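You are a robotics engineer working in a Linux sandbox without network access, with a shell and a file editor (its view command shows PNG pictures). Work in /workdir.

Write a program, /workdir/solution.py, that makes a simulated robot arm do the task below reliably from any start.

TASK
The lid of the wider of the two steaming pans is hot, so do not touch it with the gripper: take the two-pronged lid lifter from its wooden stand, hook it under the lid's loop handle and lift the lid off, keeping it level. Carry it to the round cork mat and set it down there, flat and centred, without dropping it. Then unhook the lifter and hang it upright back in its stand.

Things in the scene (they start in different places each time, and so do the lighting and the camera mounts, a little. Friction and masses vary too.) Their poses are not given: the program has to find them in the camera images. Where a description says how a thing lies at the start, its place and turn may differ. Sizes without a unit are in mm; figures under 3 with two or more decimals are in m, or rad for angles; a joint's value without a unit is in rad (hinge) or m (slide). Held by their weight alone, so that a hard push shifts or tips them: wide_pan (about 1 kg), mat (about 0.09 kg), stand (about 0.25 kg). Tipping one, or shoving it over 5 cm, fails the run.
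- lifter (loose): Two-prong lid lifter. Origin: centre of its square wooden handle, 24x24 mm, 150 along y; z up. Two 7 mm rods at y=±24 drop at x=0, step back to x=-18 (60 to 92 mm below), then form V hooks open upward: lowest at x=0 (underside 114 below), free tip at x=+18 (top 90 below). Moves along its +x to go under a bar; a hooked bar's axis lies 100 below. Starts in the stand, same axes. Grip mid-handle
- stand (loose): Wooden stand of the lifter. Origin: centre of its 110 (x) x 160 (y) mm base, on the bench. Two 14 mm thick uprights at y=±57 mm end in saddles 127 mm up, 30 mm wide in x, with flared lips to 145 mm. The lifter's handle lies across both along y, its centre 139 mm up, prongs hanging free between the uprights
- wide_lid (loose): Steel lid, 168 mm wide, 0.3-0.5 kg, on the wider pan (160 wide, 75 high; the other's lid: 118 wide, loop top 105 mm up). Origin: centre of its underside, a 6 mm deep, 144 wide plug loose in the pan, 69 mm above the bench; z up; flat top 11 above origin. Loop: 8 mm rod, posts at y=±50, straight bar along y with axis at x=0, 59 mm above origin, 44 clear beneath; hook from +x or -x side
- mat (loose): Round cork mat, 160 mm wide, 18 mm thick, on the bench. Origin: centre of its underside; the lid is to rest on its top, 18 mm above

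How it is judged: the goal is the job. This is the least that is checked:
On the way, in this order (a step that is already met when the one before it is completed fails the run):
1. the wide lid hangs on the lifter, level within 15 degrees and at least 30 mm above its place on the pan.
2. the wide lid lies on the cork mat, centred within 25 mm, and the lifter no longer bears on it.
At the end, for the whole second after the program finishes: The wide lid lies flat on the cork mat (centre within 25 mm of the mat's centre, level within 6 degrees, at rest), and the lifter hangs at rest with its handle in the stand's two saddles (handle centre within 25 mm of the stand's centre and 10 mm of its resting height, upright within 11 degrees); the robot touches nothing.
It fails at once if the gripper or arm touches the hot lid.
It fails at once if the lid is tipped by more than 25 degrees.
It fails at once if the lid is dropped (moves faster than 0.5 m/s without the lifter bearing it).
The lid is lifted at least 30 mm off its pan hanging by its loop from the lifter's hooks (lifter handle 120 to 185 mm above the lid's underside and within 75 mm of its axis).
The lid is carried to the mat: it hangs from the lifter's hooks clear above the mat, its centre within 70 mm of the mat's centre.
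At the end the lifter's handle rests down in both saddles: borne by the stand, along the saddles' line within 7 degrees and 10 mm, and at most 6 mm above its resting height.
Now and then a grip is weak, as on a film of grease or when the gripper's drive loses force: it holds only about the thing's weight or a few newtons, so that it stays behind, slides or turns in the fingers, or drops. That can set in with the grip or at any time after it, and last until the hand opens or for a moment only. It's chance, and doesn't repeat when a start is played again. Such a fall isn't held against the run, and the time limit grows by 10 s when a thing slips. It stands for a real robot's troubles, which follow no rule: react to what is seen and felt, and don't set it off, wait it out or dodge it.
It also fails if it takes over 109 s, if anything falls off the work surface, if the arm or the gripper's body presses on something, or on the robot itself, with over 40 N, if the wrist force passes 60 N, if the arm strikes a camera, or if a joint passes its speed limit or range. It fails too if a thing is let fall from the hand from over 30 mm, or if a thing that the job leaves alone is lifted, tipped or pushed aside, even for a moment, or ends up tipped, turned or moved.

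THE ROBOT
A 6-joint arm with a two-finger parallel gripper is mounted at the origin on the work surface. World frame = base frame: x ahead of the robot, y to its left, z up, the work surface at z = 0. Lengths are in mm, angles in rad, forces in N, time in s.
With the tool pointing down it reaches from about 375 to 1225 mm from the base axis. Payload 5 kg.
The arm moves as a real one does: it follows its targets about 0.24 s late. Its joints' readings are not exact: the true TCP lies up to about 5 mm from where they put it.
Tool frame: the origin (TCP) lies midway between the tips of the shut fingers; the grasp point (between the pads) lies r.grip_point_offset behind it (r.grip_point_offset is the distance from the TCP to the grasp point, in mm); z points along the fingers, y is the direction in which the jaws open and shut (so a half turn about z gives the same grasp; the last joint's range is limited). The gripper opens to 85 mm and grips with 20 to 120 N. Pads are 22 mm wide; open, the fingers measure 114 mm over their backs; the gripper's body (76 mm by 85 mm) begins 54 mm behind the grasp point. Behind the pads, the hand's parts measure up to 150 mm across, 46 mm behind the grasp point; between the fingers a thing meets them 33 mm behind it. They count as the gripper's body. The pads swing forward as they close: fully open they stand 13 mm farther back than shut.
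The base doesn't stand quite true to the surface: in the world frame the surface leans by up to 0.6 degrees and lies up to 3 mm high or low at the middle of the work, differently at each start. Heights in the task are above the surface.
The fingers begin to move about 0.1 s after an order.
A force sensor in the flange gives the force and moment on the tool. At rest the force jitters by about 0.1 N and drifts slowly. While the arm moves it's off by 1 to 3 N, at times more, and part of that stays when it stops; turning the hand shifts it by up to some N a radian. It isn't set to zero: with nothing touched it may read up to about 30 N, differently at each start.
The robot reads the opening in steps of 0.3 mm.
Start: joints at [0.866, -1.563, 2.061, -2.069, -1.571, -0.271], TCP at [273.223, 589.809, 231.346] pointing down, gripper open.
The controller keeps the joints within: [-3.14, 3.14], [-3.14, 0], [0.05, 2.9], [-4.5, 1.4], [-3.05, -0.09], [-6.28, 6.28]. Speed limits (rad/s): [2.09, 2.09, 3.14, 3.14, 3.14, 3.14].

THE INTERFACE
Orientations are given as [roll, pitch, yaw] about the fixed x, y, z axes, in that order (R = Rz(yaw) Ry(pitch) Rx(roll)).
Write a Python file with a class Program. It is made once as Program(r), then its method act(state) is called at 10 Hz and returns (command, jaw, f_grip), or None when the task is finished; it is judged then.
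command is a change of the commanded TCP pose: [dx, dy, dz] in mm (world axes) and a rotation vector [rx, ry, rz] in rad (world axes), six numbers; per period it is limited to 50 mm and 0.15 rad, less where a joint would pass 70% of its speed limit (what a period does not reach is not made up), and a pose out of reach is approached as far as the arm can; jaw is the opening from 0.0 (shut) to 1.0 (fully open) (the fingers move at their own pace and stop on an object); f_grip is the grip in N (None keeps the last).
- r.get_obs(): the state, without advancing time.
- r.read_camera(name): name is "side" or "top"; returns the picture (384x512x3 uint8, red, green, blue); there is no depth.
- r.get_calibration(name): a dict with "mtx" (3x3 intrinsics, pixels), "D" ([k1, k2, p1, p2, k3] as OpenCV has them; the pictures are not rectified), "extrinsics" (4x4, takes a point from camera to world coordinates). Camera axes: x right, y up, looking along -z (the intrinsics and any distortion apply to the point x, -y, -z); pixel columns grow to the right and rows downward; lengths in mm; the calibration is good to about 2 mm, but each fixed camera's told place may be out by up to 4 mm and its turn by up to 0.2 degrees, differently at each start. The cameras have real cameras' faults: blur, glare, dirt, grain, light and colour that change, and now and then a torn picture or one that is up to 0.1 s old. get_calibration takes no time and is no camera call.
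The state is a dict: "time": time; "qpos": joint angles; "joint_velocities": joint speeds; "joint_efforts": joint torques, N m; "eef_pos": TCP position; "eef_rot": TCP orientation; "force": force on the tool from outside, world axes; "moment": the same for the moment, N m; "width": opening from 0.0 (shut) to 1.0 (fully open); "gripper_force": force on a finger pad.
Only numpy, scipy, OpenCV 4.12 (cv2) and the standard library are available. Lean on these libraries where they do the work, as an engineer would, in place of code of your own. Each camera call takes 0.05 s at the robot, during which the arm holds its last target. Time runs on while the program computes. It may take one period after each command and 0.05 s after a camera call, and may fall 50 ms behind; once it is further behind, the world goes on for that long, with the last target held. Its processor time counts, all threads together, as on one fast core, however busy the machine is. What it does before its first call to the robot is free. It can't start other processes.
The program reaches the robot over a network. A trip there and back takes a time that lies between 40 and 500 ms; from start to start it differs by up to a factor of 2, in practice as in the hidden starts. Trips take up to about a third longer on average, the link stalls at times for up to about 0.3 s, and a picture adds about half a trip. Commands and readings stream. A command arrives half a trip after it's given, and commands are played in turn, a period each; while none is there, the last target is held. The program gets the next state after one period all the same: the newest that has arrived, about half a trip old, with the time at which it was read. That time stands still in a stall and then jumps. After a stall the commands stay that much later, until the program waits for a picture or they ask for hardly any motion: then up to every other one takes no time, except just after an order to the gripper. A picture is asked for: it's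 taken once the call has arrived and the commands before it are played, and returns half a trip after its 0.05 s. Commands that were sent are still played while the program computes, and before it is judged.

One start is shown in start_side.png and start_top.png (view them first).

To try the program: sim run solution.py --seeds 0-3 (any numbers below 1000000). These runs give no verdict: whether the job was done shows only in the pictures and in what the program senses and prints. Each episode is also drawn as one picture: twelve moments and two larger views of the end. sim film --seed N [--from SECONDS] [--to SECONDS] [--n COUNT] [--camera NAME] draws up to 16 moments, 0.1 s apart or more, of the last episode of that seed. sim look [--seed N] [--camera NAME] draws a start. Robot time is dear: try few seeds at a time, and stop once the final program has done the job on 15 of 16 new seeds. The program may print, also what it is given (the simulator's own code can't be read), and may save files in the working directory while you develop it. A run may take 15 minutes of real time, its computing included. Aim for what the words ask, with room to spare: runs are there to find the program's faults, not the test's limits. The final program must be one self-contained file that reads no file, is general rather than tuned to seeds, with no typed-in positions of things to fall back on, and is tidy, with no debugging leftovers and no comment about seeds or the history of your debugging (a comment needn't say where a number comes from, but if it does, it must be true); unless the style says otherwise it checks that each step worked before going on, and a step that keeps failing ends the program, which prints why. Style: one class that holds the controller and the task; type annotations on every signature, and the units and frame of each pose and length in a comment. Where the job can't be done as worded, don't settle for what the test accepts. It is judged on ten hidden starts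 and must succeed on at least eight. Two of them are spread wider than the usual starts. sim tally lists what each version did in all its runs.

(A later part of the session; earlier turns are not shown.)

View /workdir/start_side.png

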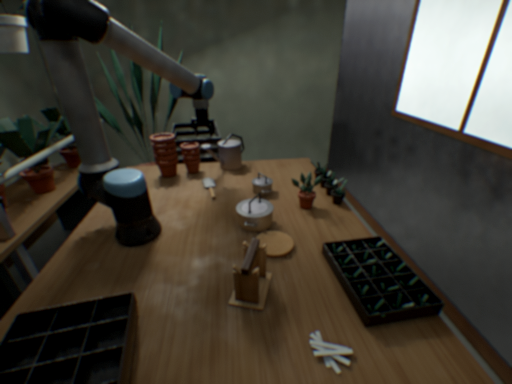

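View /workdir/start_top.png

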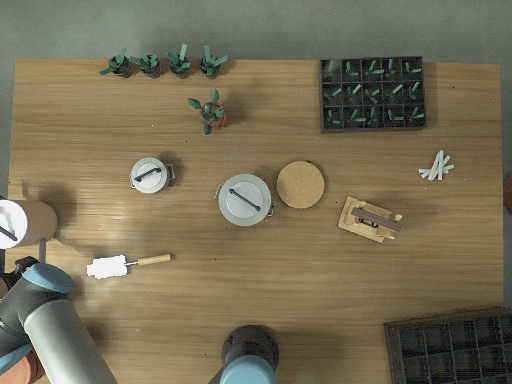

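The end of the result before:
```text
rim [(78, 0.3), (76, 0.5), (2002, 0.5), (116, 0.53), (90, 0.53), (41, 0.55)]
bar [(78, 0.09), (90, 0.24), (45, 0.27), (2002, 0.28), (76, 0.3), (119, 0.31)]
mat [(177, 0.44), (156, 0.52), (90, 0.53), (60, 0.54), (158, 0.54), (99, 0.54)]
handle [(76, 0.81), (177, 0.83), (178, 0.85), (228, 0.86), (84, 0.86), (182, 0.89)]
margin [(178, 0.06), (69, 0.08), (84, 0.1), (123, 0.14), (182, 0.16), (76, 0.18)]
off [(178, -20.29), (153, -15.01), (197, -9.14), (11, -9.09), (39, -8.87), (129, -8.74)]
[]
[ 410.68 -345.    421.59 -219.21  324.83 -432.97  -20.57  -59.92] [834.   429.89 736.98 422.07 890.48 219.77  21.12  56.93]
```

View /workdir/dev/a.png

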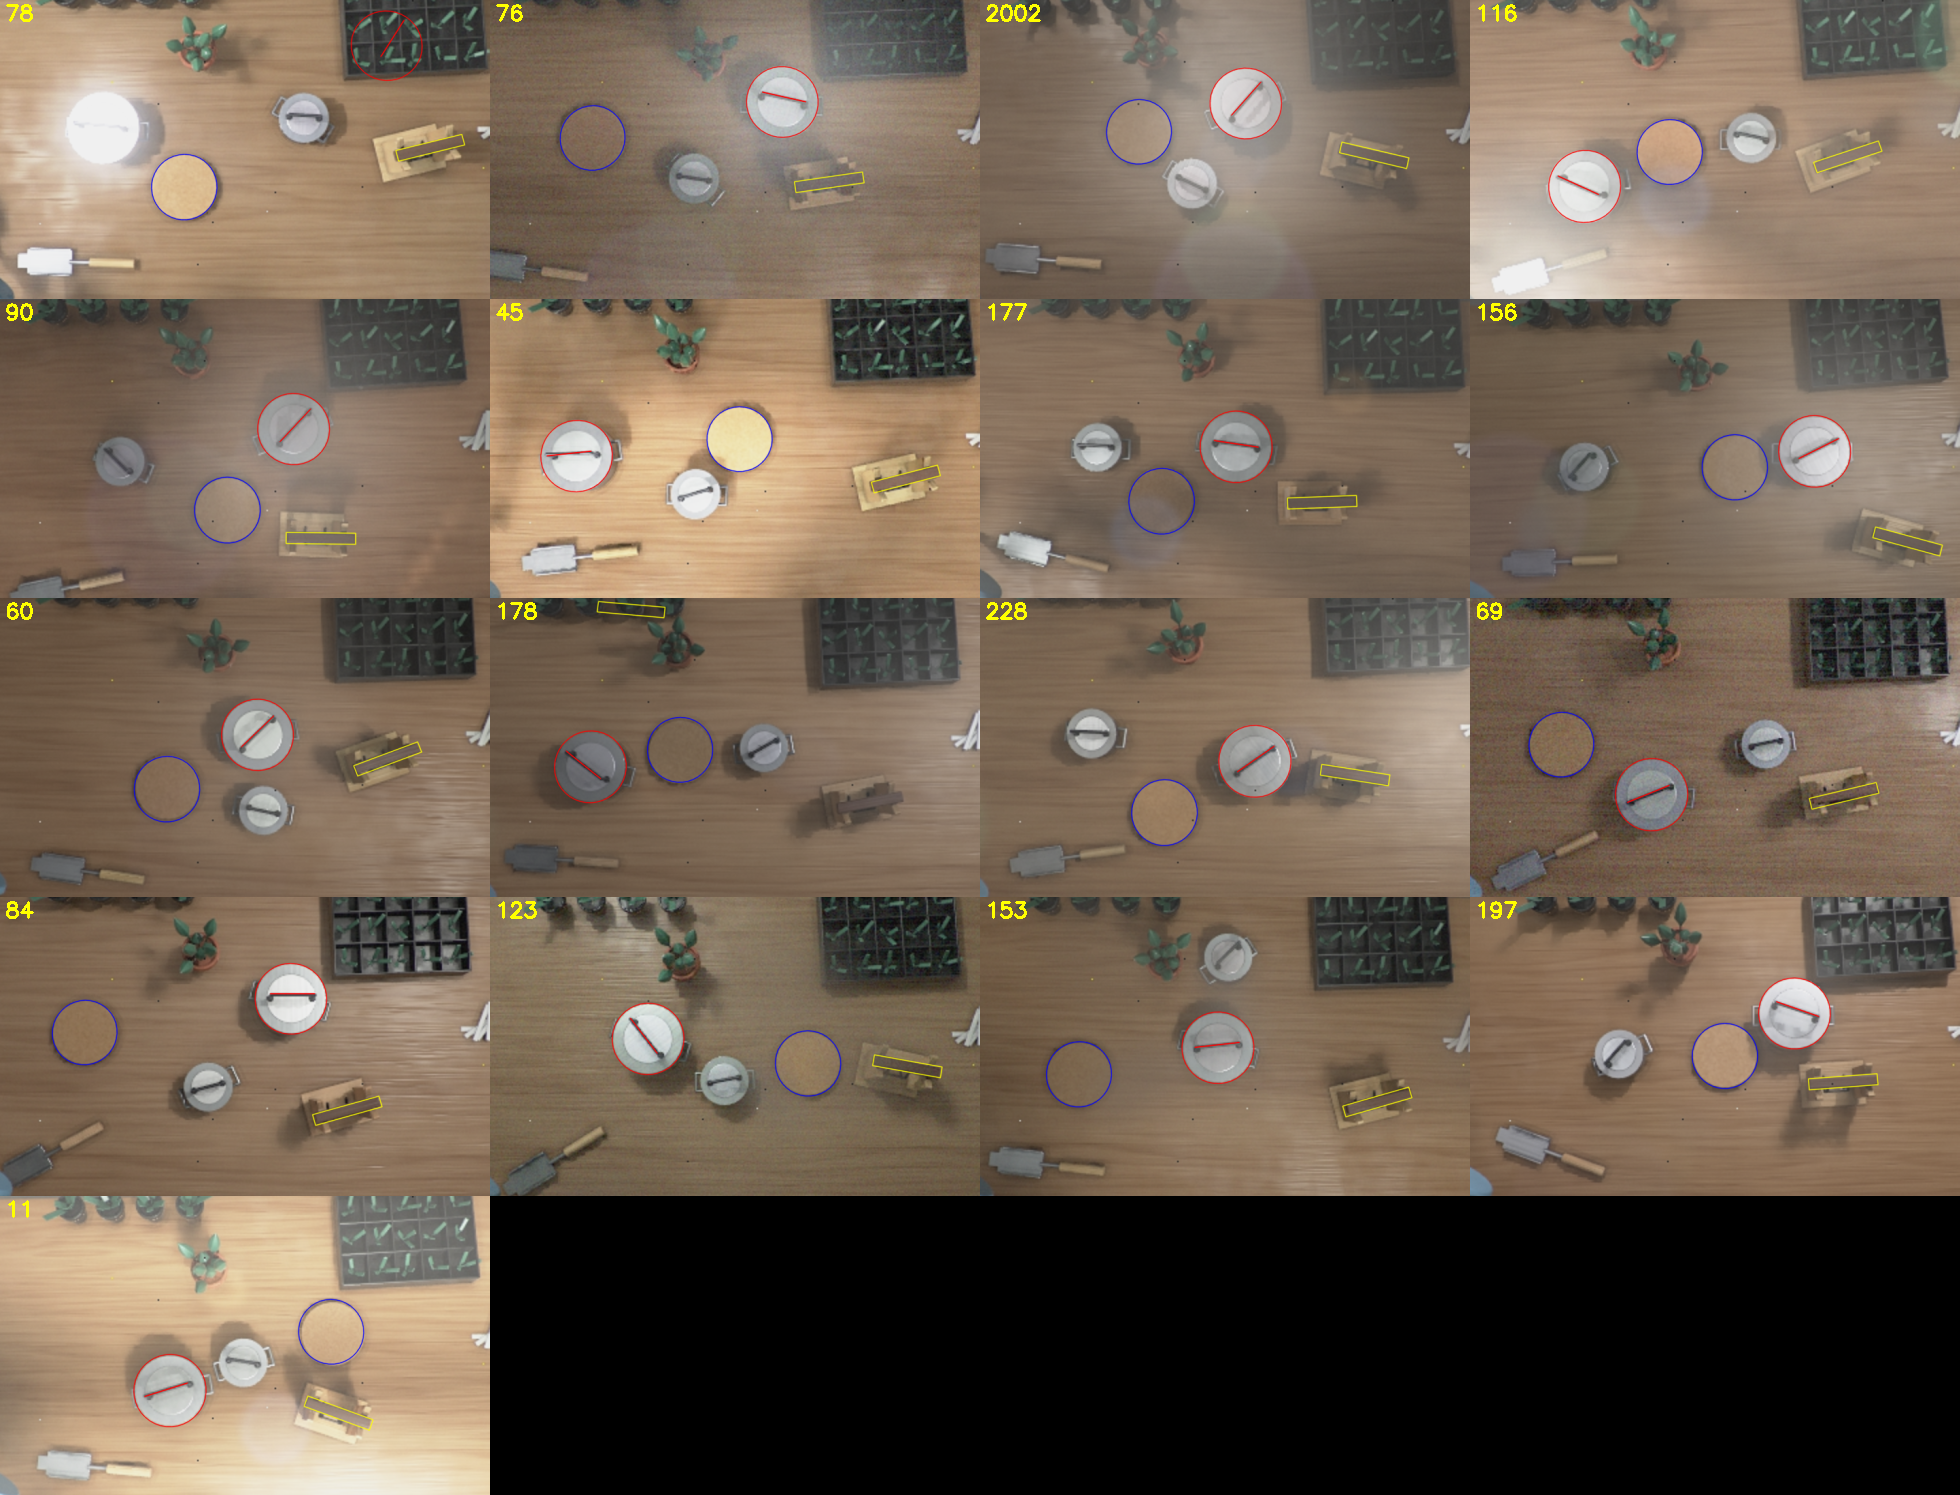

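```bash
cd /workdir && diff dev/v16.py solution.py; cat dev/t4.py; sed -n 1,420p solution.py
```

```text
629c629
<         centre, rim = self._find_disc(top, LID_RADIUS, z + RIM_Z, grey, self._steel_edge)
---
>         centre, rim = self._find_disc(top, LID_RADIUS, z + RIM_Z, grey, self._bright_steel_edge)
639c639
<         if rim < 0.3 or bar < 0.08:
---
>         if rim < 0.3 or bar < 0.02:
675,676c675,676
<             over_flanks.append(mean - np.maximum(np.roll(mean, flank, (0, 1)),
<                                                  np.roll(mean, -flank, (0, 1))))
---
>             beside = np.maximum(np.roll(mean, flank, (0, 1)), np.roll(mean, -flank, (0, 1)))
>             over_flanks.append(mean - np.maximum(beside, -0.04))  # leaves make anything look red
810a811,814
> 
>     def _bright_steel_edge(self, contrast: Array) -> Array:
>         """As _steel_edge; brightness stands in where glare has washed the colours out."""
>         return self._soften(0.4 * np.maximum(contrast[..., 0], 0) - contrast[..., 1], 0.15)
import sys; sys.path.insert(0,'dev'); from off import *
from multiprocessing import Pool
class P(solution.Program):
    def _find_disc(s,*a):
        r=super()._find_disc(*a); s.m.append(r[1]); return r
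    def _climb(s,f,st,step):
        r=solution.Program._climb(f,st,step)
        if f.__name__=='darkness': s.m.append(r[1])
        return r
    def _find_base(s,*a):
        r=super()._find_base(*a); s.b.append(r[1]); s.o.append(np.abs((np.linalg.inv(r[0])@a[1])[:2,3]).max()); return r
    def _find_handles(s,*a):
        r=super()._find_handles(*a); s.h=[m for _,m in r]; return r
def one(s):
    rd=lambda c:cv2.imread(f'dev/looks/{c}_{s}.png')[...,::-1].copy()
    p=P(fake({c:d[c+'_cal'] for c in('top','side')},d['st'],rd)); p.m=[];p.b=[];p.h=[];p.o=[]; err=''
    try: p._survey_start(p._picture('top',1),p._picture('side',1))
    except RuntimeError as e: err=str(e)
    im=cv2.resize(rd('top')[...,::-1],None,fx=2,fy=2); a=np.linspace(0,6.28,40); C=np.c_[np.cos(a),np.sin(a),0*a]
    if not err:
      for Q,col in((p._place(p.lid,C*84+[0,0,8]),(0,0,255)),(p._place(p.lid,np.array([[0,-50,59],[0,50,59]])),(0,0,255)),(p._place(p.mat,C*80+[0,0,18]),(255,0,0)),(p._place(p.saddled,np.array([[12,75,12],[12,-75,12],[-12,-75,12],[-12,75,12]])),(0,255,255))):
        cv2.polylines(im,[((p._project('top',Q)+.5)*2*8-4).astype(np.int32)],True,col,1,cv2.LINE_AA,3)
    im=cv2.resize(im[130:570,140:860],None,fx=.68,fy=.68,interpolation=cv2.INTER_AREA); cv2.putText(im,str(s),(5,20),0,.7,(0,255,255),2)
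    t=sorted(np.add(p.h,p.b))[::-1]+[0,0]
    return s,err,(p.m+[0,0,0])[:3]+[t[0],t[0]-t[1],-p.o[int(np.argmax(np.add(p.h,p.b)))] if p.h else 0],im,np.r_[p.lid[:2,3],p.mat[:2,3],p.saddled[:2,3],np.degrees(np.arctan2(p.saddled[1,0],p.saddled[0,0])),np.degrees(np.arctan2(p.lid[1,0],p.lid[0,0]))]
R=Pool(4).map(one,[2002]+list(range(240)))
M=np.array([r[2] for r in R]); show=[i for i,r in enumerate(R) if r[1]]
for j,n in enumerate(['rim','bar','mat','handle','margin','off']):
    o=np.argsort(M[:,j])[:6]; print(n,[(R[i][0],round(M[i,j],2)) for i in o]); show+=[i for i in o[:4] if i not in show]
print([(r[0],r[1]) for r in R if r[1]]); G=np.array([r[4] for r in R if not r[1]]); print(G.min(0),G.max(0))
ims=[R[i][3] for i in show[:24]]
while len(ims)%4: ims.append(ims[0]*0)
cv2.imwrite('dev/a.png',np.vstack([np.hstack(ims[i:i+4]) for i in range(0,len(ims),4)]))

pickle.dump({r[0]:r[4] for r in R},open(sys.argv[1],'wb'))
"""Move a hot lid from its pan to a cork mat with a two-pronged lifter.

Lengths are in mm, angles in rad, forces in N, times in s. A pose is a 4x4 matrix that takes
points from a thing's own frame to the world (= base) frame, unless its comment names another.

The top camera finds the things. The side camera shows how the lifter sits in the hand. The
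lid's weight tells when it is hooked, set down and free. After a setback the arm gets out of the
way, the scene is looked at afresh, and what is left to do is done.
"""
from contextlib import suppress
from typing import Any, Callable, Generator, Optional, Sequence

import cv2
import numpy as np
from scipy import ndimage, optimize
from scipy.spatial.distance import cdist
from scipy.spatial.transform import Rotation

cv2.setNumThreads(1)

Array = np.ndarray
Steps = Generator[Array, None, Any]  # yields one command a period

PERIOD = 0.1  # s
UP = np.array([0.0, 0.0, 1.0])  # world frame
HALF_TURN = np.diag([-1.0, -1.0, 1.0, 1.0])  # about the z of any frame

# Lifter frame, mm: half sizes of the handle, and the axis of a prong as (x, z) corners.
HANDLE = np.array([12.0, 75.0, 12.0])
PRONG = np.array([(0, -30), (0, -42), (-18, -60), (-18, -92), (0, -110.5), (18, -93.5)])
PRONG_Y = 24.0
LYING_PITCH = -0.09  # rad: on its side, the lifter's prongs slope up from the handle
HANGING_PITCH = 1.05  # rad: prongs far enough down for it to swing upright in the saddles
# Stand frame, mm: half sizes of the base, and the (x, y) outline round the uprights.
BASE = np.array([55.0, 80.0, 5.0])
UPRIGHTS = np.array([(-35, -64), (35, -64), (35, 64), (-35, 64), (-35, -64)])
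# Lid frame, mm: rim and loop, and places of the lifter's origin while it is at the loop.
LID_RADIUS, RIM_Z, BAR_Z, POST_Y = 84.0, 8.0, 59.0, 50.0
STANDING_Z = 125.0  # hooks stand on the lid
PASSING_Z = 135.0  # hooks midway between lid and bar
BEARING_Z = 159.0  # bar lies in the hooks
STANDOFF = 45.0  # along -x, hooks clear of the bar
MAT_RADIUS = 80.0  # mm
PAN_HANDLE_REACH = 28.0  # mm that a pan's thin side handles stick out beyond its lid
LANDING_LEEWAY = 8.0  # mm that the lid may be set off the mat's centre to keep clear of them
# Heights above the bench, mm.
PAN_SEAT, MAT_TOP = 69.0, 18.0  # lid's origin
SADDLED_Z, LYING_Z = 139.0, 13.0  # lifter's origin
TRAVEL_Z = 290.0  # lifter's origin, hooks above stand and lids
SMALL_PAN_TOP, STAND_TOP, PLANT_TOP = 105.0, 145.0, 170.0
PARK_Z = 320.0  # TCP

JAW_SPAN, JAW_WIDE, JAW_LOOSE = 85.0, 60.0, 42.0  # openings, mm
GRIP_DEPTH = 5.0  # mm, handle's centre behind the grasp point
GRIP_FORCE, FIRM_GRIP_FORCE = 30.0, 100.0  # N; firm when the lifter is held on its side
SLIDE_LIMIT = 8.0  # mm that the handle may slide in the fingers before it is gripped afresh
WRIST_LEVER = 0.12  # m, from the axis of joint 4 to that of a tool pointing down
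MIN_LID_WEIGHT = 2.2  # N, well under the lightest lid's

CELL = 3.0  # mm, grid of the plan views
# Weights of the picture features (brightness, warmth, redness) that set a thing off.
HANDLE_LOOK = np.float32([-0.05, -0.2, 1])  # redder and duller than the other wood
BASE_LOOK = np.float32([0.1, 0, -1])  # paler and yellower than the bench
MIN_PRONG_MATCH = 0.25


class Program:
    """Finds the things, runs the job as a generator of commands and checks each step."""

    def __init__(self, r: Any) -> None:
        self.r = r
        # World (x, y) of each cell of a plan view, mm, and which of them the arm reaches.
        self.grid = np.stack(np.meshgrid(np.arange(150, 1100, CELL), np.arange(-750, 750, CELL),
                                         indexing="ij"), -1)
        self.reachable = np.linalg.norm(self.grid, axis=-1) > 330
        self.prongs = np.concatenate([self._polyline(np.insert(PRONG, 1, y, axis=1))
                                      for y in (-PRONG_Y, PRONG_Y)])  # lifter frame, mm
        self.cameras = {name: r.get_calibration(name) for name in ("top", "side")}

        # What the cameras have found.
        self.lid = self.pan = self.mat = np.eye(4)  # poses; pan is the lid's on its pan
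        self.saddled = np.eye(4)  # pose in which the lifter belongs in its stand
        self.lifter = np.eye(4)  # pose in which it was seen (if lying: level, +x to the prongs)
        self.seated = self.lying = False
        self.leaves = np.empty((0, 2))  # world (x, y), mm
        self.wooden = self.reachable  # cells that showed bench, mat or stand at the start
        self.side_lines = np.empty(0)  # dark lines in the side picture without the arm
        self.side_offset = np.zeros(3)  # world, mm, from the lid to where the side camera has it
        self.stand_level = 0.0  # world z, mm, by which it then has the stand too high

        # The hand.
        self.planned_grip = self._grip_at(r.grip_point_offset + GRIP_DEPTH)
        self.grip = self.planned_grip  # TCP pose in the lifter frame, as last known
        self.opening, self.force = JAW_SPAN, GRIP_FORCE  # mm and N, commanded
        self.holding = False  # the lifter is in the hand
        self.hooked = False  # its hooks are under the lid's bar
        self.tare = self.lid_weight = 0.0  # N: load without the lid, and what the lid adds
        self.state = r.get_obs()
        self.target = self._tcp()  # commanded TCP pose
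        self.home = self._at_height(self.target, PARK_Z)  # TCP pose out of the cameras' way
        self.script = self._job()

    def act(self, state: dict) -> Optional[tuple[Array, float, float]]:
        self.state = state
        command = next(self.script, None)
        return None if command is None else (command, self.opening / JAW_SPAN, self.force)

    # ---------------------------------------------------------------- the job

    def _job(self) -> Steps:
        """Look, do what is left to do, and look again, for a few rounds at most."""
        try:
            self._look(self._survey_start)
            for _ in range(4):
                if self.lying:
                    self._check_room_to_pick_up()
                yield from self._round()
                yield from self._park()
                self._look(self._survey_again)
                if self.seated and self._lid_is_placed():
                    print("Done: the lid lies on the mat and the lifter hangs in its stand.")
                    return
            print("Giving up: four rounds did not get the job done.")
        except RuntimeError as reason:
            print(f"Giving up: {reason}.")

    def _round(self) -> Steps:
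        """One go at what is left to do. A setback ends the job only if the hand stays full."""
        self.hooked = False
        try:
            if self.lying:
                yield from self._pick_up_lifter()
                return
            yield from self._take_lifter()
            if not self._lid_is_placed():
                yield from self._hook_lid()
                yield from self._carry_lid()
            yield from self._hang_lifter()
        except RuntimeError as setback:
            print(f"Setback at {self.state['time']:.1f} s: {setback}.")
            if self.holding and not (self.hooked or self.lying):
                with suppress(RuntimeError):
                    yield from self._hang_lifter()
            if self.holding:
                raise

    def _lid_is_placed(self) -> bool:
        return self._apart(self.lid, self.mat) < 20

    def _take_lifter(self) -> Steps:
        """Grip the handle in the stand, lift it out and see that it came along."""
        self.grip, self.opening, self.force = self.planned_grip, JAW_WIDE, GRIP_FORCE
        yield from self._rise(PARK_Z)
        yield from self._arrive(self._at_height(self.lifter, TRAVEL_Z - 60) @ self.grip, 450)
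        for _ in range(3):
            if (yield from self._move_lifter(self.lifter, 130, stop=self._pushed(UP, 10))):
                raise RuntimeError("the hand met something on its way to the handle")
            yield from self._close()
            yield from self._arrive(self._at_height(self.lifter, SADDLED_Z + 8) @ self.grip, 40)
            if not self._grip_is_weak():
                break
            print(f"The grip is weak at {self.state['time']:.1f} s: gripping afresh.")
            yield from self._release(JAW_WIDE)
        else:
            raise RuntimeError("the grip on the handle stays weak")
        yield from self._move_lifter(self._at_height(self.lifter, TRAVEL_Z), 150)
        rise = (yield from self._see_prongs(either_way=True))[2]
        self.stand_level = float(np.clip(rise, 0, 10))
        if rise < -SLIDE_LIMIT:
            raise RuntimeError("the lifter slid in the fingers")

    def _hook_lid(self) -> Steps:
        """Pass the hooks under the bar and raise the lid just off its seat."""
        yield from self._pass_under_bar()
        self.hooked = True
        unsure = self.grip[2, 3] - self.planned_grip[2, 3] > SLIDE_LIMIT  # of the grip
        for _ in range(3):
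            if unsure or self._grip_is_weak():
                yield from self._regrip(0)
            self.tare = yield from self._weigh()
            unsure = yield from self._move_lifter(self._at_lid(0, BEARING_Z + 12), 30,
                                                  stop=self._grip_is_weak)
            if not unsure:
                self.lid_weight = (yield from self._weigh()) - self.tare
                if self.lid_weight > MIN_LID_WEIGHT and not self._grip_is_weak():
                    return
                unsure = self._grip_is_weak() or (yield from self._see_prongs())[2] < -4
            if not unsure:
                break
        yield from self._unhook()
        raise RuntimeError("the hooks did not lift the lid")

    def _pass_under_bar(self) -> Steps:
        """Line the hooks up with the loop by sight, lower them before it and slide them under."""
        if self.lid[:3, 0] @ self._held()[:3, 0] < 0:
            self.lid = self.lid @ HALF_TURN
        above = self._at_height(self._at_lid(-STANDOFF, 0), TRAVEL_Z)
        yield from self._arrive(above @ self.grip, 300)
        shift = yield from self._see_prongs()
        self.lid = self._pose((-0.8 * np.clip(shift[0], -8, 8), 0, 0)) @ self.lid
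        self._note_slide(max(-shift[2], -0.7 * min(shift[2], 8)))  # wary of going too low
        if (yield from self._lower(self._at_lid(-STANDOFF, PASSING_Z))):
            self._note_slide(self._held()[2, 3] - self._at_lid(0, STANDING_Z)[2, 3])
            yield from self._arrive(self._at_lid(-STANDOFF, PASSING_Z) @ self.grip, 40)
        yield from self._move_lifter(self._at_lid(0, PASSING_Z), 50,
                                     stop=self._pushed(-self.lid[:3, 0], 4))
        if self._apart(self._held(), self.lid) > 8:
            yield from self._arrive(self._at_lid(-STANDOFF, PASSING_Z) @ self.grip, 50)
            raise RuntimeError("the hooks did not pass under the bar")

    def _regrip(self, x: float) -> Steps:
        """Stand the lifter on the lid (at x of its frame, mm) and grip it afresh."""
        print(f"The grip gives way at {self.state['time']:.1f} s: gripping afresh.")
        self._note_slide(max(-(yield from self._see_prongs())[2], 0))
        yield from self._lower(self._at_lid(x, STANDING_Z + 5))
        yield from self._release(JAW_LOOSE, periods=2)  # the loose fingers keep it upright
        self._note_slide(self.planned_grip[2, 3] - self.grip[2, 3])
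        yield from self._move_lifter(self._at_lid(x, STANDING_Z), 60)
        yield from self._close()
        yield from self._arrive(self._at_lid(x, PASSING_Z) @ self.grip, 40)

    def _carry_lid(self) -> Steps:
        """Carry the hooked lid to the mat, lower it until its weight is gone, and unhook."""
        height = self._clear_height() + BEARING_Z  # world z of the lifter, mm
        yield from self._move_lifter(self._at_height(self.lid, height), 120)
        self.lid = self._at_height(self.lid, MAT_TOP)
        self.lid[:2, 3] = self._landing_spot()
        yield from self._arrive(self._at_height(self.lid, height) @ self.grip, 250, 450)
        yield from self._arrive(self._at_lid(0, BEARING_Z + 25) @ self.grip, 120)
        heights = [np.inf]  # world z of the hanging lid at each reading, mm

        def relieved() -> bool:
            heights.append(self._held()[2, 3] - BEARING_Z)
            return self._load() < self.tare + self.lid_weight / 2

        if not (yield from self._move_lifter(self._at_lid(0, PASSING_Z), 30, stop=relieved)):
            raise RuntimeError("the lid did not come to rest on the mat")
        self.lid[2, 3] = np.clip(MAT_TOP, heights[-1], heights[-2])
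        yield from self._unhook()

    def _landing_spot(self) -> Array:
        """World (x, y), mm: the mat's centre, moved a little away from a pan that crowds it."""
        room = LID_RADIUS + PAN_HANDLE_REACH + LANDING_LEEWAY  # mm, wanted round the spot
        ring = self._within(self.mat, room) & ~self._within(self.mat, LID_RADIUS)
        things = self.grid[ring & ~self.wooden]
        if not len(things):
            return self.mat[:2, 3]
        spots = self.grid[self._within(self.mat, LANDING_LEEWAY)]
        off_centre = np.linalg.norm(spots - self.mat[:2, 3], axis=1)
        return spots[np.argmax(np.minimum(cdist(spots, things).min(1), room) - off_centre / 3)]

    def _clear_height(self) -> float:
        """World z, mm, at which the lid's underside clears everything on its way to the mat."""
        path = [self._on_arc(self.lid, self.mat, share) for share in np.linspace(0, 1, 20)]
        tops = [top for points, top in ((self._uprights(), STAND_TOP), (self.leaves, PLANT_TOP))
                if (cdist(path, points) < LID_RADIUS + 25).any()]
        return max([SMALL_PAN_TOP, *tops]) + 25

    def _unhook(self) -> Steps:
        """Back the hooks out from under the bar, and feel that they rise without the lid."""
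        for standoff in (STANDOFF, STANDOFF + 5, STANDOFF + 15):
            here = self._at_height(self._held(), self._at_lid(0, PASSING_Z)[2, 3])
            yield from self._arrive(here @ self.grip, 50)
            yield from self._arrive(self._at_lid(-standoff, PASSING_Z) @ self.grip, 60)
            if (yield from self._move_lifter(self._at_lid(-standoff, BEARING_Z + 6), 40,
                                             stop=self._grip_is_weak)):
                yield from self._regrip(-standoff)
            elif (yield from self._weigh()) < self.tare + MIN_LID_WEIGHT:
                self.hooked = False
                return
        raise RuntimeError("the hooks do not come free of the lid")

    def _hang_lifter(self) -> Steps:
        """Bring the handle down into the saddles and let go just short of their bottom."""
        yield from self._rise(TRAVEL_Z + self.grip[2, 3])
        yield from self._arrive(self._at_height(self.saddled, TRAVEL_Z) @ self.grip, 300)
        self._note_slide(self.stand_level - (yield from self._see_prongs())[2])
        yield from self._lower(self._at_height(self.saddled, SADDLED_Z + 4))
        yield from self._release(JAW_WIDE)

    def _check_room_to_pick_up(self) -> None:
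        """Give up unless the hand can reach the lying lifter without touching anything else."""
        def near(points: Array, half_x: float, half_y: float) -> bool:  # about the handle, mm
            local = (points - self.lifter[:2, 3]) @ self.lifter[:2, :2]
            return bool((np.abs(local) < (half_x, half_y)).all(1).any())

        def disc(pose: Array, radius: float) -> Array:  # world (x, y), mm
            return self.grid[self._within(pose, radius)]

        tall = np.concatenate([disc(self.lid, LID_RADIUS + 8), disc(self.pan, LID_RADIUS),
                               self._uprights(), self.leaves])
        low = np.concatenate([disc(self.mat, MAT_RADIUS), self.grid[~self.wooden]])
        if near(tall, 74, 24) or near(tall, 48, 48) or near(low, 42, 18):
            raise RuntimeError("the fallen lifter lies too close to something to be picked up")

    def _pick_up_lifter(self) -> Steps:
        """Pick the lifter off the bench and tip it, prongs down and outward, into the saddles."""
        self.grip, self.opening, self.force = self._grip_at(4.0), JAW_LOOSE, FIRM_GRIP_FORCE
        stand = self.saddled
        if stand[:2, 0] @ stand[:2, 3] < 0:
            stand = stand @ HALF_TURN
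        level = self._at_height(stand, TRAVEL_Z)
        tipped = level @ self._pose(pitch=HANGING_PITCH)
        lying = self.lifter @ self._pose(pitch=LYING_PITCH)
        # Turning from the stand's yaw and back to it keeps the last joint from winding up.
        unturned = level.copy()
        unturned[:2, 3] = lying[:2, 3]
        yield from self._move_lifter(unturned, 450)
        yield from self._arrive(self._at_height(lying, TRAVEL_Z - 90) @ self.grip, 450)
        touched = self._pushed(UP, 7)
        if ((yield from self._move_lifter(self._at_height(lying, 110), 130, stop=touched))
                or (yield from self._move_lifter(self._at_height(lying, 25), 45, stop=touched))):
            raise RuntimeError("the hand met something on its way to the fallen lifter")
        yield from self._lower(lying)
        yield from self._close()
        yield from self._move_lifter(self._at_height(lying, TRAVEL_Z), 200)
        yield from self._move_lifter(level, 400)
        yield from self._arrive(tipped @ self.grip, 300)
        yield from self._lower(self._at_height(tipped, SADDLED_Z + 12))
        yield from self._release(JAW_WIDE)
        yield from self._move(self.target @ self._pose((0, 0, -70)), 150)
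        yield from self._move_lifter(level, 300)

    def _park(self) -> Steps:
        """Take the empty hand out of the cameras' way."""
        yield from self._rise(PARK_Z)
        yield from self._arrive(self.home, 450)

    # ---------------------------------------------------------------- the hand

    def _grip_at(self, depth: float) -> Array:
        """TCP pose in the lifter frame, from above with the jaws along x, depth (mm) down."""
        return self._pose((0, 0, -depth), yaw=np.pi / 2, roll=np.pi)

    def _close(self) -> Steps:
        """Shut the fingers on the handle."""
        yield from self._settle()
        self.opening = 0.0
        for _ in range(25):
            yield from self._wait(1)
            if self._width() < 27:
                break
        yield from self._wait(2)
        if not 19 < self._width() < 27:
            yield from self._release(JAW_LOOSE)
            raise RuntimeError("the fingers did not close on the handle")
        self.holding = True

    def _release(self, opening: float, periods: int = 5) -> Steps:
        """Open the fingers to a width, mm."""
        self.holding, self.opening = False, opening
        yield from self._wait(periods)

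    def _width(self) -> float:
        """Measured opening, mm."""
        return self.state["width"] * JAW_SPAN

    def _grip_is_weak(self) -> bool:
        return self.state["gripper_force"] < 0.7 * self.force

    def _see_prongs(self, either_way: bool = False) -> Steps:
        """World (x, 0, z), mm, from where the held prongs are believed to be to where they are.

        With either_way it also finds out if the hooks open the other way than believed.
        """
        yield from self._settle()
        shift, match = np.zeros(3), MIN_PRONG_MATCH
        for _ in range(2):
            picture = self._picture("side", 1)
            seen = self._find_prongs(picture, self._held())
            if either_way:
                turned = self._find_prongs(picture, self._held() @ HALF_TURN)
                if turned[1] > max(1.25 * seen[1], match):
                    self.grip, self.saddled = HALF_TURN @ self.grip, self.saddled @ HALF_TURN
                    seen = turned
            if seen[1] > match:
                shift, match = seen
                if abs(shift[2]) < SLIDE_LIMIT:  # a surprise gets a second look
                    break
        return shift

    def _note_slide(self, slide: float) -> None:
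        """Believe the lifter to sit this much lower in the fingers, mm."""
        self.grip = self._pose((0, 0, slide)) @ self.grip

    def _held(self) -> Array:
        """Pose of the lifter in the hand."""
        return self._tcp() @ np.linalg.inv(self.grip)

    def _load(self) -> float:
        """Weight (N, not zeroed) on a tool pointing down; steadier than the flange sensor."""
        return -self.state["joint_efforts"][3] / WRIST_LEVER

    def _weigh(self) -> Steps:
        """The load at rest, N."""
        yield from self._settle()
        loads = []
        for _ in range(3):
            yield from self._wait(1)
            loads.append(self._load())
        return float(np.median(loads))

    def _pushed(self, direction: Array, limit: float) -> Callable[[], bool]:
        """A test of whether the force along a world direction has grown by limit (N) from now."""
        zero = self.state["force"].copy()
        return lambda: (self.state["force"] - zero) @ direction > limit

    # ---------------------------------------------------------------- motion

    def _tcp(self) -> Array:
        """Measured TCP pose."""
        roll, pitch, yaw = self.state["eef_rot"]
        return self._pose(self.state["eef_pos"], yaw, pitch, roll)

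    def _is_at(self, pose: Array) -> bool:
        """Whether the measured TCP has this pose."""
        tcp = self._tcp()
        return bool(np.linalg.norm(tcp[:3, 3] - pose[:3, 3]) < 2
                    and np.linalg.norm(self._turn(tcp, pose)) < 0.01)
```

```bash
cd /workdir && sed -n 420,920p solution.py; cat dev/off.py
```

```text

    def _command(self, pose: Array) -> Steps:
        """Command a TCP pose for one period, and notice if the lifter has left the hand."""
        command = np.r_[pose[:3, 3] - self.target[:3, 3], self._turn(self.target, pose)]
        self.target = pose
        yield command
        if self.holding and self._width() < 15:
            self.holding = False
            raise RuntimeError("the lifter slipped out of the hand")

    def _wait(self, periods: int) -> Steps:
        for _ in range(periods):
            yield from self._command(self.target)

    def _settle(self) -> Steps:
        """Wait until the arm has caught up; if it stops short, take that as the target."""
        for _ in range(30):
            if self._is_at(self.target) and np.abs(self.state["joint_velocities"]).max() < 0.02:
                return
            yield from self._wait(1)
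        self.target = self._tcp()

    def _move(self, goal: Array, speed: float, acceleration: float = 800,
              stop: Optional[Callable[[], bool]] = None) -> Steps:
        """Send the TCP to a pose within speed (mm/s) and acceleration (mm/s^2).

        Returns True if stop() ended the move. The TCP is then sent back to where that was
        sensed, but never downward.
        """
        start = self.target
        turn = self._turn(start, goal)
        a, b = complex(*start[:2, 3]), complex(*goal[:2, 3])
        arc = max(abs(a), abs(b)) * abs(np.log(b / a))  # mm
        length = max(np.hypot(arc, goal[2, 3] - start[2, 3]), 350 * np.linalg.norm(turn), 1e-3)
        ramp = min(speed / acceleration, np.sqrt(length / acceleration))  # s
        duration = ramp + length / (acceleration * ramp)
        times = np.linspace(0, duration, 2 * int(np.ceil(duration / PERIOD)) + 1)[1::2]
        speeds = np.minimum(np.minimum(times, duration - times), ramp)
        shares = list(np.cumsum(speeds) / speeds.sum())
        watch = [1.0] * (20 if stop else 0)  # the arm and its readings lag behind the commands
        for step, share in enumerate(shares + watch):
            if step >= len(shares) and self._is_at(goal):
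                break
            pose = self._pose((*self._on_arc(start, goal, share),
                               start[2, 3] + share * (goal[2, 3] - start[2, 3])))
            pose[:3, :3] = Rotation.from_rotvec(turn * share).as_matrix() @ start[:3, :3]
            yield from self._command(pose)
            if stop and stop():
                sensed = self._tcp()
                back = self._at_height(sensed, max(sensed[2, 3], pose[2, 3]))
                yield from self._arrive(back, 300, 3000)
                return True
        return False

    def _move_lifter(self, pose: Array, speed: float,
                     stop: Optional[Callable[[], bool]] = None) -> Steps:
        """As _move, for the pose of the lifter (or of where it would be in the hand)."""
        return (yield from self._move(pose @ self.grip, speed, stop=stop))

    def _arrive(self, goal: Array, speed: float, acceleration: float = 800) -> Steps:
        """As _move, and make sure that the TCP has got there."""
        for _ in range(2):
            yield from self._move(goal, speed, acceleration)
            yield from self._settle()
            if self._is_at(goal):
                return
        raise RuntimeError("the arm did not get to where it was sent")

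    def _lower(self, pose: Array) -> Steps:
        """Lower the lifter to a pose, slowly at the end; returns True if it touched first."""
        touched = self._pushed(UP, 7)
        if self._held()[2, 3] > pose[2, 3] + 12:
            yield from self._move_lifter(self._at_height(pose, pose[2, 3] + 12), 130)
        return (yield from self._move_lifter(pose, 15, stop=touched))

    def _rise(self, height: float) -> Steps:
        """Raise the TCP to at least this world z, mm."""
        if self.target[2, 3] < height - 1:
            yield from self._move(self._at_height(self.target, height), 200)

    # ---------------------------------------------------------------- geometry

    @staticmethod
    def _pose(position: Sequence[float] = (0, 0, 0), yaw: float = 0.0, pitch: float = 0.0,
              roll: float = 0.0) -> Array:
        pose = np.eye(4)
        pose[:3, :3] = Rotation.from_euler("xyz", (roll, pitch, yaw)).as_matrix()
        pose[:3, 3] = position
        return pose

    @staticmethod
    def _at_height(pose: Array, z: float) -> Array:
        """The same pose at another world z, mm."""
        pose = pose.copy()
        pose[2, 3] = z
        return pose

    @staticmethod
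    def _place(pose: Array, points: Array) -> Array:
        """World points, mm, of points in the frame of a thing at this pose."""
        return points @ pose[:3, :3].T + pose[:3, 3]

    @staticmethod
    def _turn(start: Array, end: Array) -> Array:
        """Rotation vector (world axes, rad) from one pose to another."""
        return Rotation.from_matrix(end[:3, :3] @ start[:3, :3].T).as_rotvec()

    @staticmethod
    def _apart(one: Array, other: Array) -> float:
        """Distance of two poses in world x and y, mm."""
        return float(np.linalg.norm(one[:2, 3] - other[:2, 3]))

    @staticmethod
    def _on_arc(start: Array, end: Array, share: float) -> Array:
        """World (x, y), mm, part of the way between two poses, swinging round the base."""
        a, b = complex(*start[:2, 3]), complex(*end[:2, 3])
        point = a * (b / a) ** share
        return np.array([point.real, point.imag])

    @staticmethod
    def _polyline(corners: Array) -> Array:
        """Points about 4 mm apart along a line through corners (mm, any frame)."""
        return np.concatenate([np.linspace(a, b, round(np.linalg.norm(b - a) / 4), endpoint=False)
                               for a, b in zip(corners, corners[1:])])

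    def _at_lid(self, x: float, z: float) -> Array:
        """Pose of a lifter squared up to the lid, at (x, 0, z) of the lid's frame, mm."""
        return self.lid @ self._pose((x, 0, z))

    def _uprights(self) -> Array:
        """World (x, y), mm, of points round the stand's uprights."""
        return self._polyline(UPRIGHTS) @ self.saddled[:2, :2].T + self.saddled[:2, 3]

    def _within(self, pose: Array, radius: float) -> Array:
        """Which cells of the grid lie within a radius (mm) of a pose."""
        return np.linalg.norm(self.grid - pose[:2, 3], axis=-1) < radius

    def _amid_wood(self) -> Array:
        """Which reachable cells of the grid had hardly anything but wood round them."""
        return self.reachable & (cv2.blur(np.float32(self.wooden), (31, 31)) > 0.8)

    # ---------------------------------------------------------------- finding the things

    def _look(self, survey: Callable[[Array, Array], None]) -> None:
        """Survey the scene, with new pictures if something is not found."""
        for tries_left in (2, 1, 0):
            top, side = self._picture("top", 3), self._picture("side", 2)
            self.side_lines = self._dark_lines(side)
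            try:
                return survey(top, side)
            except RuntimeError:
                if not tries_left:
                    raise

    def _survey_start(self, top: Array, side: Array) -> None:
        """Find the lid on its pan, the mat, the lifter in its stand and what is in the way."""
        self.lid = self.pan = self._find_lid(top, PAN_SEAT)
        plan = cv2.blur(self._plan_view(top, PAN_SEAT), (4, 4))
        steel = np.median(plan[self._within(self.lid, LID_RADIUS - 10)], 0)
        bench = np.median(plan[self.reachable], 0)
        self.wooden = ((plan[..., 1] > 0.7 * steel[1] + 0.3 * bench[1])
                       & (plan[..., 2] > bench[2] - 0.25))
        amid_wood = self._amid_wood()
        green = cv2.blur(self._plan_view(top, 130)[..., 2], (3, 3)) < bench[2] - 0.25
        self.leaves = self.grid[green]

        centre, match = self._find_disc(top, MAT_RADIUS, MAT_TOP, amid_wood, self._any_edge)
        if match < 0.35:
            raise RuntimeError("the mat is not to be seen")
        self.mat = self._pose((*centre, 0))
        handles = [(match + self._find_base(top, pose)[1], pose)
                   for pose, match in self._find_handles(top, SADDLED_Z, amid_wood)]
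        match, pose = max(handles, key=lambda handle: handle[0], default=(0, None))
        if match < 0.75:
            raise RuntimeError("the lifter is not to be seen in its stand")
        self.lifter = self.saddled = pose
        self.side_offset = self._find_side_offset(side)

    def _survey_again(self, top: Array, _side: Array) -> None:
        """Find where lid and lifter have got to."""
        self.lid = self._find_level_lid(top)
        base = self._find_base(top, self.saddled)[0]
        handles = [(pose, match) for pose, match
                   in self._find_handles(top, SADDLED_Z, self._within(self.saddled, 40))
                   if match > 0.35 and abs(pose[:3, 0] @ base[:3, 0]) > 0.9]
        self.seated, self.lying = False, not handles
        if handles:
            self.lifter = max(handles, key=lambda handle: handle[1])[0]
            if self.lifter[:3, 0] @ base[:3, 0] < 0:
                self.lifter = self.lifter @ HALF_TURN
            offset = np.linalg.inv(base) @ self.lifter  # stand frame, mm
            self.seated = bool((np.abs(offset[:2, 3]) < (10, 18)).all() and abs(offset[1, 0]) < 0.1)
        else:
            self.lifter = self._find_lying_lifter(top)
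        self.saddled = self.lifter if self.seated else self._at_height(base, SADDLED_Z)

    def _find_level_lid(self, top: Array) -> Array:
        """Pose of the lid, if it lies wholly on the mat, on its pan or on the bench."""
        for z in (MAT_TOP, PAN_SEAT, 0.0):
            lid = self._find_lid(top, z)
            to_mat, to_pan = self._apart(lid, self.mat), self._apart(lid, self.pan)
            if {MAT_TOP: to_mat < 70, PAN_SEAT: to_pan < 15, 0.0: min(to_mat, to_pan) > 160}[z]:
                return lid
        raise RuntimeError("the lid lies askew on the edge of something")

    def _find_lid(self, top: Array, z: float) -> Array:
        """Pose of the wide lid, given its world z (mm): centre from the rim, yaw from the bar."""
        warmth = cv2.blur(self._plan_view(top, z)[..., 1], (31, 31))
        grey = self.reachable & (warmth < np.median(warmth) - 0.1)  # as the open pan is not
        centre, rim = self._find_disc(top, LID_RADIUS, z + RIM_Z, grey, self._bright_steel_edge)
        strips = np.array([[(x, y, BAR_Z) for y in range(-45, 46, 5)] for x in (-9, 0, 9)])

        def darkness(fit: Array) -> float:  # fit: bar's x in the lid frame and POST_Y * yaw, mm
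            points = self._place(self._pose((*centre, z), fit[1] / POST_Y), strips + (fit[0], 0, 0))
            brightness = self._sample(top, self._project("top", points))[..., 0]
            return float(brightness.mean(1) @ (0.5, -1, 0.5))

        starts = (np.array([0, POST_Y * yaw]) for yaw in np.radians(range(-90, 90, 3)))
        fit, bar = self._climb(darkness, max(starts, key=darkness), 2)
        if rim < 0.3 or bar < 0.02:
            raise RuntimeError("the wide lid is not to be seen")
        return self._pose((*centre, z), fit[1] / POST_Y)

    def _find_disc(self, top: Array, radius: float, z: float, allowed: Array,
                   evidence: Callable[[Array], Array]) -> tuple[Array, float]:
        """World (x, y), mm, and match of the best circle of a radius at world z, both mm."""
        margin, (rows, columns) = int(radius / CELL) + 3, allowed.shape
        plan = cv2.copyMakeBorder(cv2.blur(self._plan_view(top, z), (2, 2)), *[margin] * 4,
                                  cv2.BORDER_REPLICATE)

        def shifted(angle: float, distance: float) -> Array:  # every other cell of the plan
            i, j = (margin + round(distance / CELL * f(angle)) for f in (np.cos, np.sin))
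            return plan[i:i + rows:2, j:j + columns:2]

        def match(centre: Array) -> float:
            return float(evidence(self._rim_contrast(top, "top", np.r_[centre, z], radius)).mean())

        stretches = np.linspace(0, 2 * np.pi, 72, endpoint=False).reshape(24, 3)
        votes = sum(evidence(sum(shifted(a, radius - 4) - shifted(a, radius + 4) for a in s) / 3)
                    for s in stretches)
        nearby = np.mgrid[-6:7:3, -6:7:3].reshape(2, -1).T
        fits = [self._climb(match, max(self.grid[cell] + nearby, key=match), 2)
                for cell in self._peaks(cv2.resize(votes, (columns, rows)), allowed, 3)]
        return max(fits, key=lambda fit: fit[1], default=(np.zeros(2), 0.0))

    def _find_handles(self, top: Array, z: float, allowed: Array) -> list[tuple[Array, float]]:
        """Pose and match of each level bar at world z (mm) that looks like the lifter's handle."""
        plan = cv2.blur(self._plan_view(top, z + 6) @ HANDLE_LOOK, (3, 3))
        plan = np.clip(plan - np.median(plan), -0.1, 0.12)
        x, y = CELL * (np.indices((55, 55)) - 27)
        yaws, over_flanks = np.radians(range(-90, 90, 6)), []
        for cos, sin in zip(np.cos(yaws), np.sin(yaws)):
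            core = np.float32((np.abs(x * cos + y * sin) < 10) & (np.abs(y * cos - x * sin) < 72))
            mean = cv2.filter2D(plan, -1, core / core.sum())
            flank = np.rint(25 / CELL * np.array([cos, sin])).astype(int)
            beside = np.maximum(np.roll(mean, flank, (0, 1)), np.roll(mean, -flank, (0, 1)))
            over_flanks.append(mean - np.maximum(beside, -0.04))  # leaves make anything look red
        score, best_yaw = np.max(over_flanks, 0), yaws[np.argmax(over_flanks, 0)]

        def match(pose: Array) -> float:
            contrast = self._box_contrast(top, pose, HANDLE)
            return float(np.mean(self._soften(contrast @ HANDLE_LOOK, 0.05)
                                 + self._soften(np.abs(contrast[:, 0]), 0.1)) / 2)

        handles = []
        for cell in self._peaks(score, allowed & (score > 0.03), 5):
            pose, _ = self._fit_level(match, self._pose((*self.grid[cell], z), best_yaw[cell]), 3)
            slid = (pose @ self._pose((0, along, 0)) for along in range(-30, 31, 2))
            handles.append(self._fit_level(match, max(slid, key=match), 1.5))
        return handles

    def _find_base(self, top: Array, near: Array) -> tuple[Array, float]:
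        """Pose and match of the middle of the stand's base, below a pose close to it."""
        def match(pose: Array) -> float:
            contrast = self._box_contrast(top, pose, BASE)
            return float(np.mean(self._soften(contrast @ BASE_LOOK, 0.03)
                                 + self._any_edge(contrast)) / 2)

        return self._fit_level(match, self._at_height(near, BASE[2]), 3)

    def _find_lying_lifter(self, top: Array) -> Array:
        """Level pose of a handle on the bench, with +x towards its prongs."""
        lines = self._soften(self._dark_lines(top), 0.2)
        on_side = self._pose(pitch=LYING_PITCH - np.pi / 2)

        def match(pose: Array) -> float:  # the hooks may open up or down
            return max(self._sample(lines, self._project("top", self._place(lifter, self.prongs)))
                       .mean() for lifter in (pose @ on_side, pose @ on_side @ HALF_TURN))

        handles = self._find_handles(top, LYING_Z, self._amid_wood())
        found = [(self._fit_level(match, pose, 1)[1], pose) for handle, fit in handles if fit > 0.45
                 for pose in (handle, handle @ HALF_TURN)]
        best, pose = max(found, key=lambda item: item[0], default=(0, None))
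        if best < 0.45:
            raise RuntimeError("the lifter is neither in its stand nor flat on the bench")
        return pose

    def _find_side_offset(self, side: Array) -> Array:
        """World (x, 0, z), mm, from the lid's pose to where the side camera shows it."""
        lines = self._soften(self._dark_lines(side), 0.2)
        loop = self._place(self.lid, self._polyline(np.array(
            [(0, -POST_Y, 16), (0, -POST_Y, BAR_Z), (0, POST_Y, BAR_Z), (0, POST_Y, 16)])))

        def match(shift: Array) -> float:  # shift: world (x, z), mm
            offset = np.insert(shift, 1, 0)
            centre = self.lid[:3, 3] + RIM_Z * UP + offset
            rim = self._rim_contrast(side, "side", centre, LID_RADIUS)
            return float(self._steel_edge(rim).mean()
                         + self._sample(lines, self._project("side", loop + offset)).mean())

        start = max(np.mgrid[-12:13:3, -12:13:3].reshape(2, -1).T, key=match)
        return np.insert(self._climb(match, start, 2)[0], 1, 0)

    def _find_prongs(self, side: Array, lifter: Array) -> tuple[Array, float]:
        """World (x, 0, z), mm, from a lifter pose to the prongs in the side picture; match."""
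        lines = self._soften(np.maximum(self._dark_lines(side) - self.side_lines, 0), 0.2)
        shifts = np.mgrid[-14:15, 0:1, -45:21].reshape(3, -1).T
        points = self._place(lifter, self.prongs) + self.side_offset + shifts[:, None]
        matches = self._sample(lines, self._project("side", points)).mean(1)
        return shifts[matches.argmax()], float(matches.max())

    # ---------------------------------------------------------------- pictures

    def _picture(self, camera: str, frames: int) -> Array:
        """Median of some frames as log features: brightness, warmth (R/B), redness (RB/G^2)."""
        image = np.median([self.r.read_camera(camera) for _ in range(frames)], 0).astype(np.uint8)
        smooth = cv2.medianBlur(image, 3)
        dead = cv2.absdiff(image, smooth).max(2, keepdims=True) > 70
        image = np.where(dead, smooth, image).astype(np.float32)
        red, green, blue = cv2.split(np.log(cv2.GaussianBlur(image, (0, 0), 0.6) + 15))
        return np.dstack([(red + green + blue) / 3, red - blue, red + blue - 2 * green])

    def _project(self, camera: str, points: Array) -> Array:
        """Pixels (column, row) of an array of world points, mm."""
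        calibration = self.cameras[camera]
        pose = calibration["extrinsics"]
        local = (points.reshape(-1, 3) - pose[:3, 3]) @ pose[:3, :3] * (1, -1, -1)
        pixels, _ = cv2.projectPoints(local, np.zeros(3), np.zeros(3), calibration["mtx"],
                                      calibration["D"])
        return pixels.reshape(*points.shape[:-1], 2)

    @staticmethod
    def _sample(picture: Array, pixels: Array) -> Array:
        """A picture's values at an array of pixels."""
        rows = pixels.reshape(-1, *pixels.shape[-2:]).astype(np.float32)
        values = cv2.remap(picture, rows, None, cv2.INTER_LINEAR, borderMode=cv2.BORDER_REPLICATE)
        return values.reshape(pixels.shape[:-1] + picture.shape[2:])

    def _plan_view(self, top: Array, z: float) -> Array:
        """The top picture on the grid, as if all lay at this world z, mm."""
        return self._sample(top, self._project("top", np.insert(self.grid, 2, z, axis=-1)))

    @staticmethod
    def _dark_lines(picture: Array) -> Array:
        """How much darker than its surroundings each pixel of a thin line is."""
        return cv2.morphologyEx(picture[..., 0], cv2.MORPH_BLACKHAT,
                                cv2.getStructuringElement(cv2.MORPH_ELLIPSE, (7, 7)))

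    def _contrast(self, picture: Array, outline: Array, tangents: Array) -> Array:
        """Inside minus outside on 24 stretches of an outline (pixels, clockwise as seen)."""
        inward = tangents[:, ::-1] * (-1, 1) / np.linalg.norm(tangents, axis=1, keepdims=True)
        inside, outside = self._sample(picture, np.stack([outline + inward, outline - inward]))
        return (inside - outside).reshape(24, -1, 3).mean(1)

    def _box_contrast(self, top: Array, pose: Array, half: Array) -> Array:
        """Contrast round a box at a pose (half sizes in its own frame, mm)."""
        corners = (2 * np.indices((2, 2, 2)).reshape(3, -1).T - 1) * half
        pixels = self._project("top", self._place(pose, corners))
        hull = pixels[cv2.convexHull(pixels.astype(np.float32), returnPoints=False).ravel()]
        sides = np.roll(hull, -1, axis=0) - hull
        lengths = np.linalg.norm(sides, axis=1)
        ends = np.cumsum(lengths)
        along = (np.arange(96) + 0.5) / 96 * ends[-1]
        side = np.searchsorted(ends, along)
        shares = 1 - (ends[side] - along) / lengths[side]
        return self._contrast(top, hull[side] + sides[side] * shares[:, None], sides[side])

    def _rim_contrast(self, picture: Array, camera: str, centre: Array, radius: float) -> Array:
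        """Contrast round a level circle (world centre and radius, mm)."""
        angles = np.linspace(0, -2 * np.pi, 72, endpoint=False)
        circle = np.c_[np.cos(angles), np.sin(angles), np.zeros(72)]
        rim = self._project(camera, centre + radius * circle)
        return self._contrast(picture, rim, np.roll(rim, -1, axis=0) - np.roll(rim, 1, axis=0))

    @staticmethod
    def _soften(contrast: Array, scale: float) -> Array:
        """Contrast squeezed into -1..1, so that one strong edge does not outvote many."""
        return contrast / (np.abs(contrast) + scale)

    def _steel_edge(self, contrast: Array) -> Array:
        return self._soften(-contrast[..., 1], 0.15)

    def _bright_steel_edge(self, contrast: Array) -> Array:
        """As _steel_edge; brightness stands in where glare has washed the colours out."""
        return self._soften(0.4 * np.maximum(contrast[..., 0], 0) - contrast[..., 1], 0.15)

    def _any_edge(self, contrast: Array) -> Array:
        return self._soften(np.hypot(contrast[..., 0], contrast[..., 1] / 2), 0.08)

    @staticmethod
    def _peaks(score: Array, allowed: Array, count: int) -> list[tuple[int, int]]:
        """Cells of the highest local maxima of a score on the grid."""
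        score = np.where(allowed, score, -np.inf)
        rows, columns = np.nonzero((score == ndimage.maximum_filter(score, 15)) & allowed)
        best = np.argsort(-score[rows, columns])[:count]
        return list(zip(rows[best], columns[best]))

    @staticmethod
    def _climb(match: Callable[[Array], float], start: Array, step: float) -> tuple[Array, float]:
        """The nearest maximum of a match, and its value."""
        simplex = np.vstack([start, start + step * np.eye(len(start))])
        fit = optimize.minimize(lambda x: -match(x), start, method="Nelder-Mead", options={
            "initial_simplex": simplex, "xatol": 0.1, "fatol": 1e-3, "maxfev": 50 * len(start)})
        return fit.x, -fit.fun

    def _fit_level(self, match: Callable[[Array], float], start: Array,
                   step: float) -> tuple[Array, float]:
        """The pose, shifted and turned in its own x-y plane by steps (mm), that matches best."""
        def moved(change: Array) -> Array:  # x, y, and the turn as arc at the handle's end, mm
            return start @ self._pose((change[0], change[1], 0), change[2] / HANDLE[1])

        change, best = self._climb(lambda c: match(moved(c)), np.zeros(3), step)
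        return moved(change), best
import sys,pickle,cv2,numpy as np,time,types
sys.path.insert(0,'.'); import solution
np.set_printoptions(precision=2,suppress=True,linewidth=200,legacy='1.25')
d=pickle.load(open('dev/g0.pkl','rb'))
def fake(cal,st,get):
    return types.SimpleNamespace(get_calibration=lambda n:cal[n],get_obs=lambda:st,grip_point_offset=18.7,read_camera=get)
if __name__=='__main__':
  ims=[]
  for s in range(int(sys.argv[1]),int(sys.argv[2])):
    rd=lambda c:cv2.imread(f'dev/looks/{c}_{s}.png')[...,::-1].copy()
    p=solution.Program(fake({c:d[c+'_cal'] for c in('top','side')},d['st'],rd)); t=time.time(); print('--',s); p._survey()
    im=cv2.resize(rd('top')[...,::-1],None,fx=2,fy=2)
    a=np.linspace(0,6.28,40); C=np.c_[np.cos(a),np.sin(a),0*a]
    for P,col in((p._place(p.lid,C*84+[0,0,8]),(0,0,255)),(p._place(p.lid,np.array([[0,-50,59],[0,50,59]])),(0,0,255)),(p._place(p.mat,C*80+[0,0,18]),(255,0,0)),(p._place(p.saddled,np.array([[12,75,12],[12,-75,12],[-12,-75,12],[-12,75,12]])),(0,255,255))):
        cv2.polylines(im,[((p._project('top',P)+.5)*2*8-4).astype(np.int32)],True,col,1,cv2.LINE_AA,3)
    for q in p._project('top',np.insert(p.leaves,2,130,1)): im[min(767,int(q[1]*2)),min(1023,int(q[0]*2))]=(0,255,0)
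    u=(p._project('top',p.saddled[:3,3])*2).astype(int); ims.append(cv2.resize(cv2.getRectSubPix(im,(90,60),tuple(map(float,u))),None,fx=4,fy=4,interpolation=cv2.INTER_CUBIC))
    #ims.append(cv2.resize(im[130:530,180:860],None,fx=.72,fy=.72,interpolation=cv2.INTER_AREA))
  print(time.time()-t)
  cv2.imwrite('dev/a.png',np.vstack([np.hstack(ims[i:i+5]) for i in range(0,len(ims),5)]))
```

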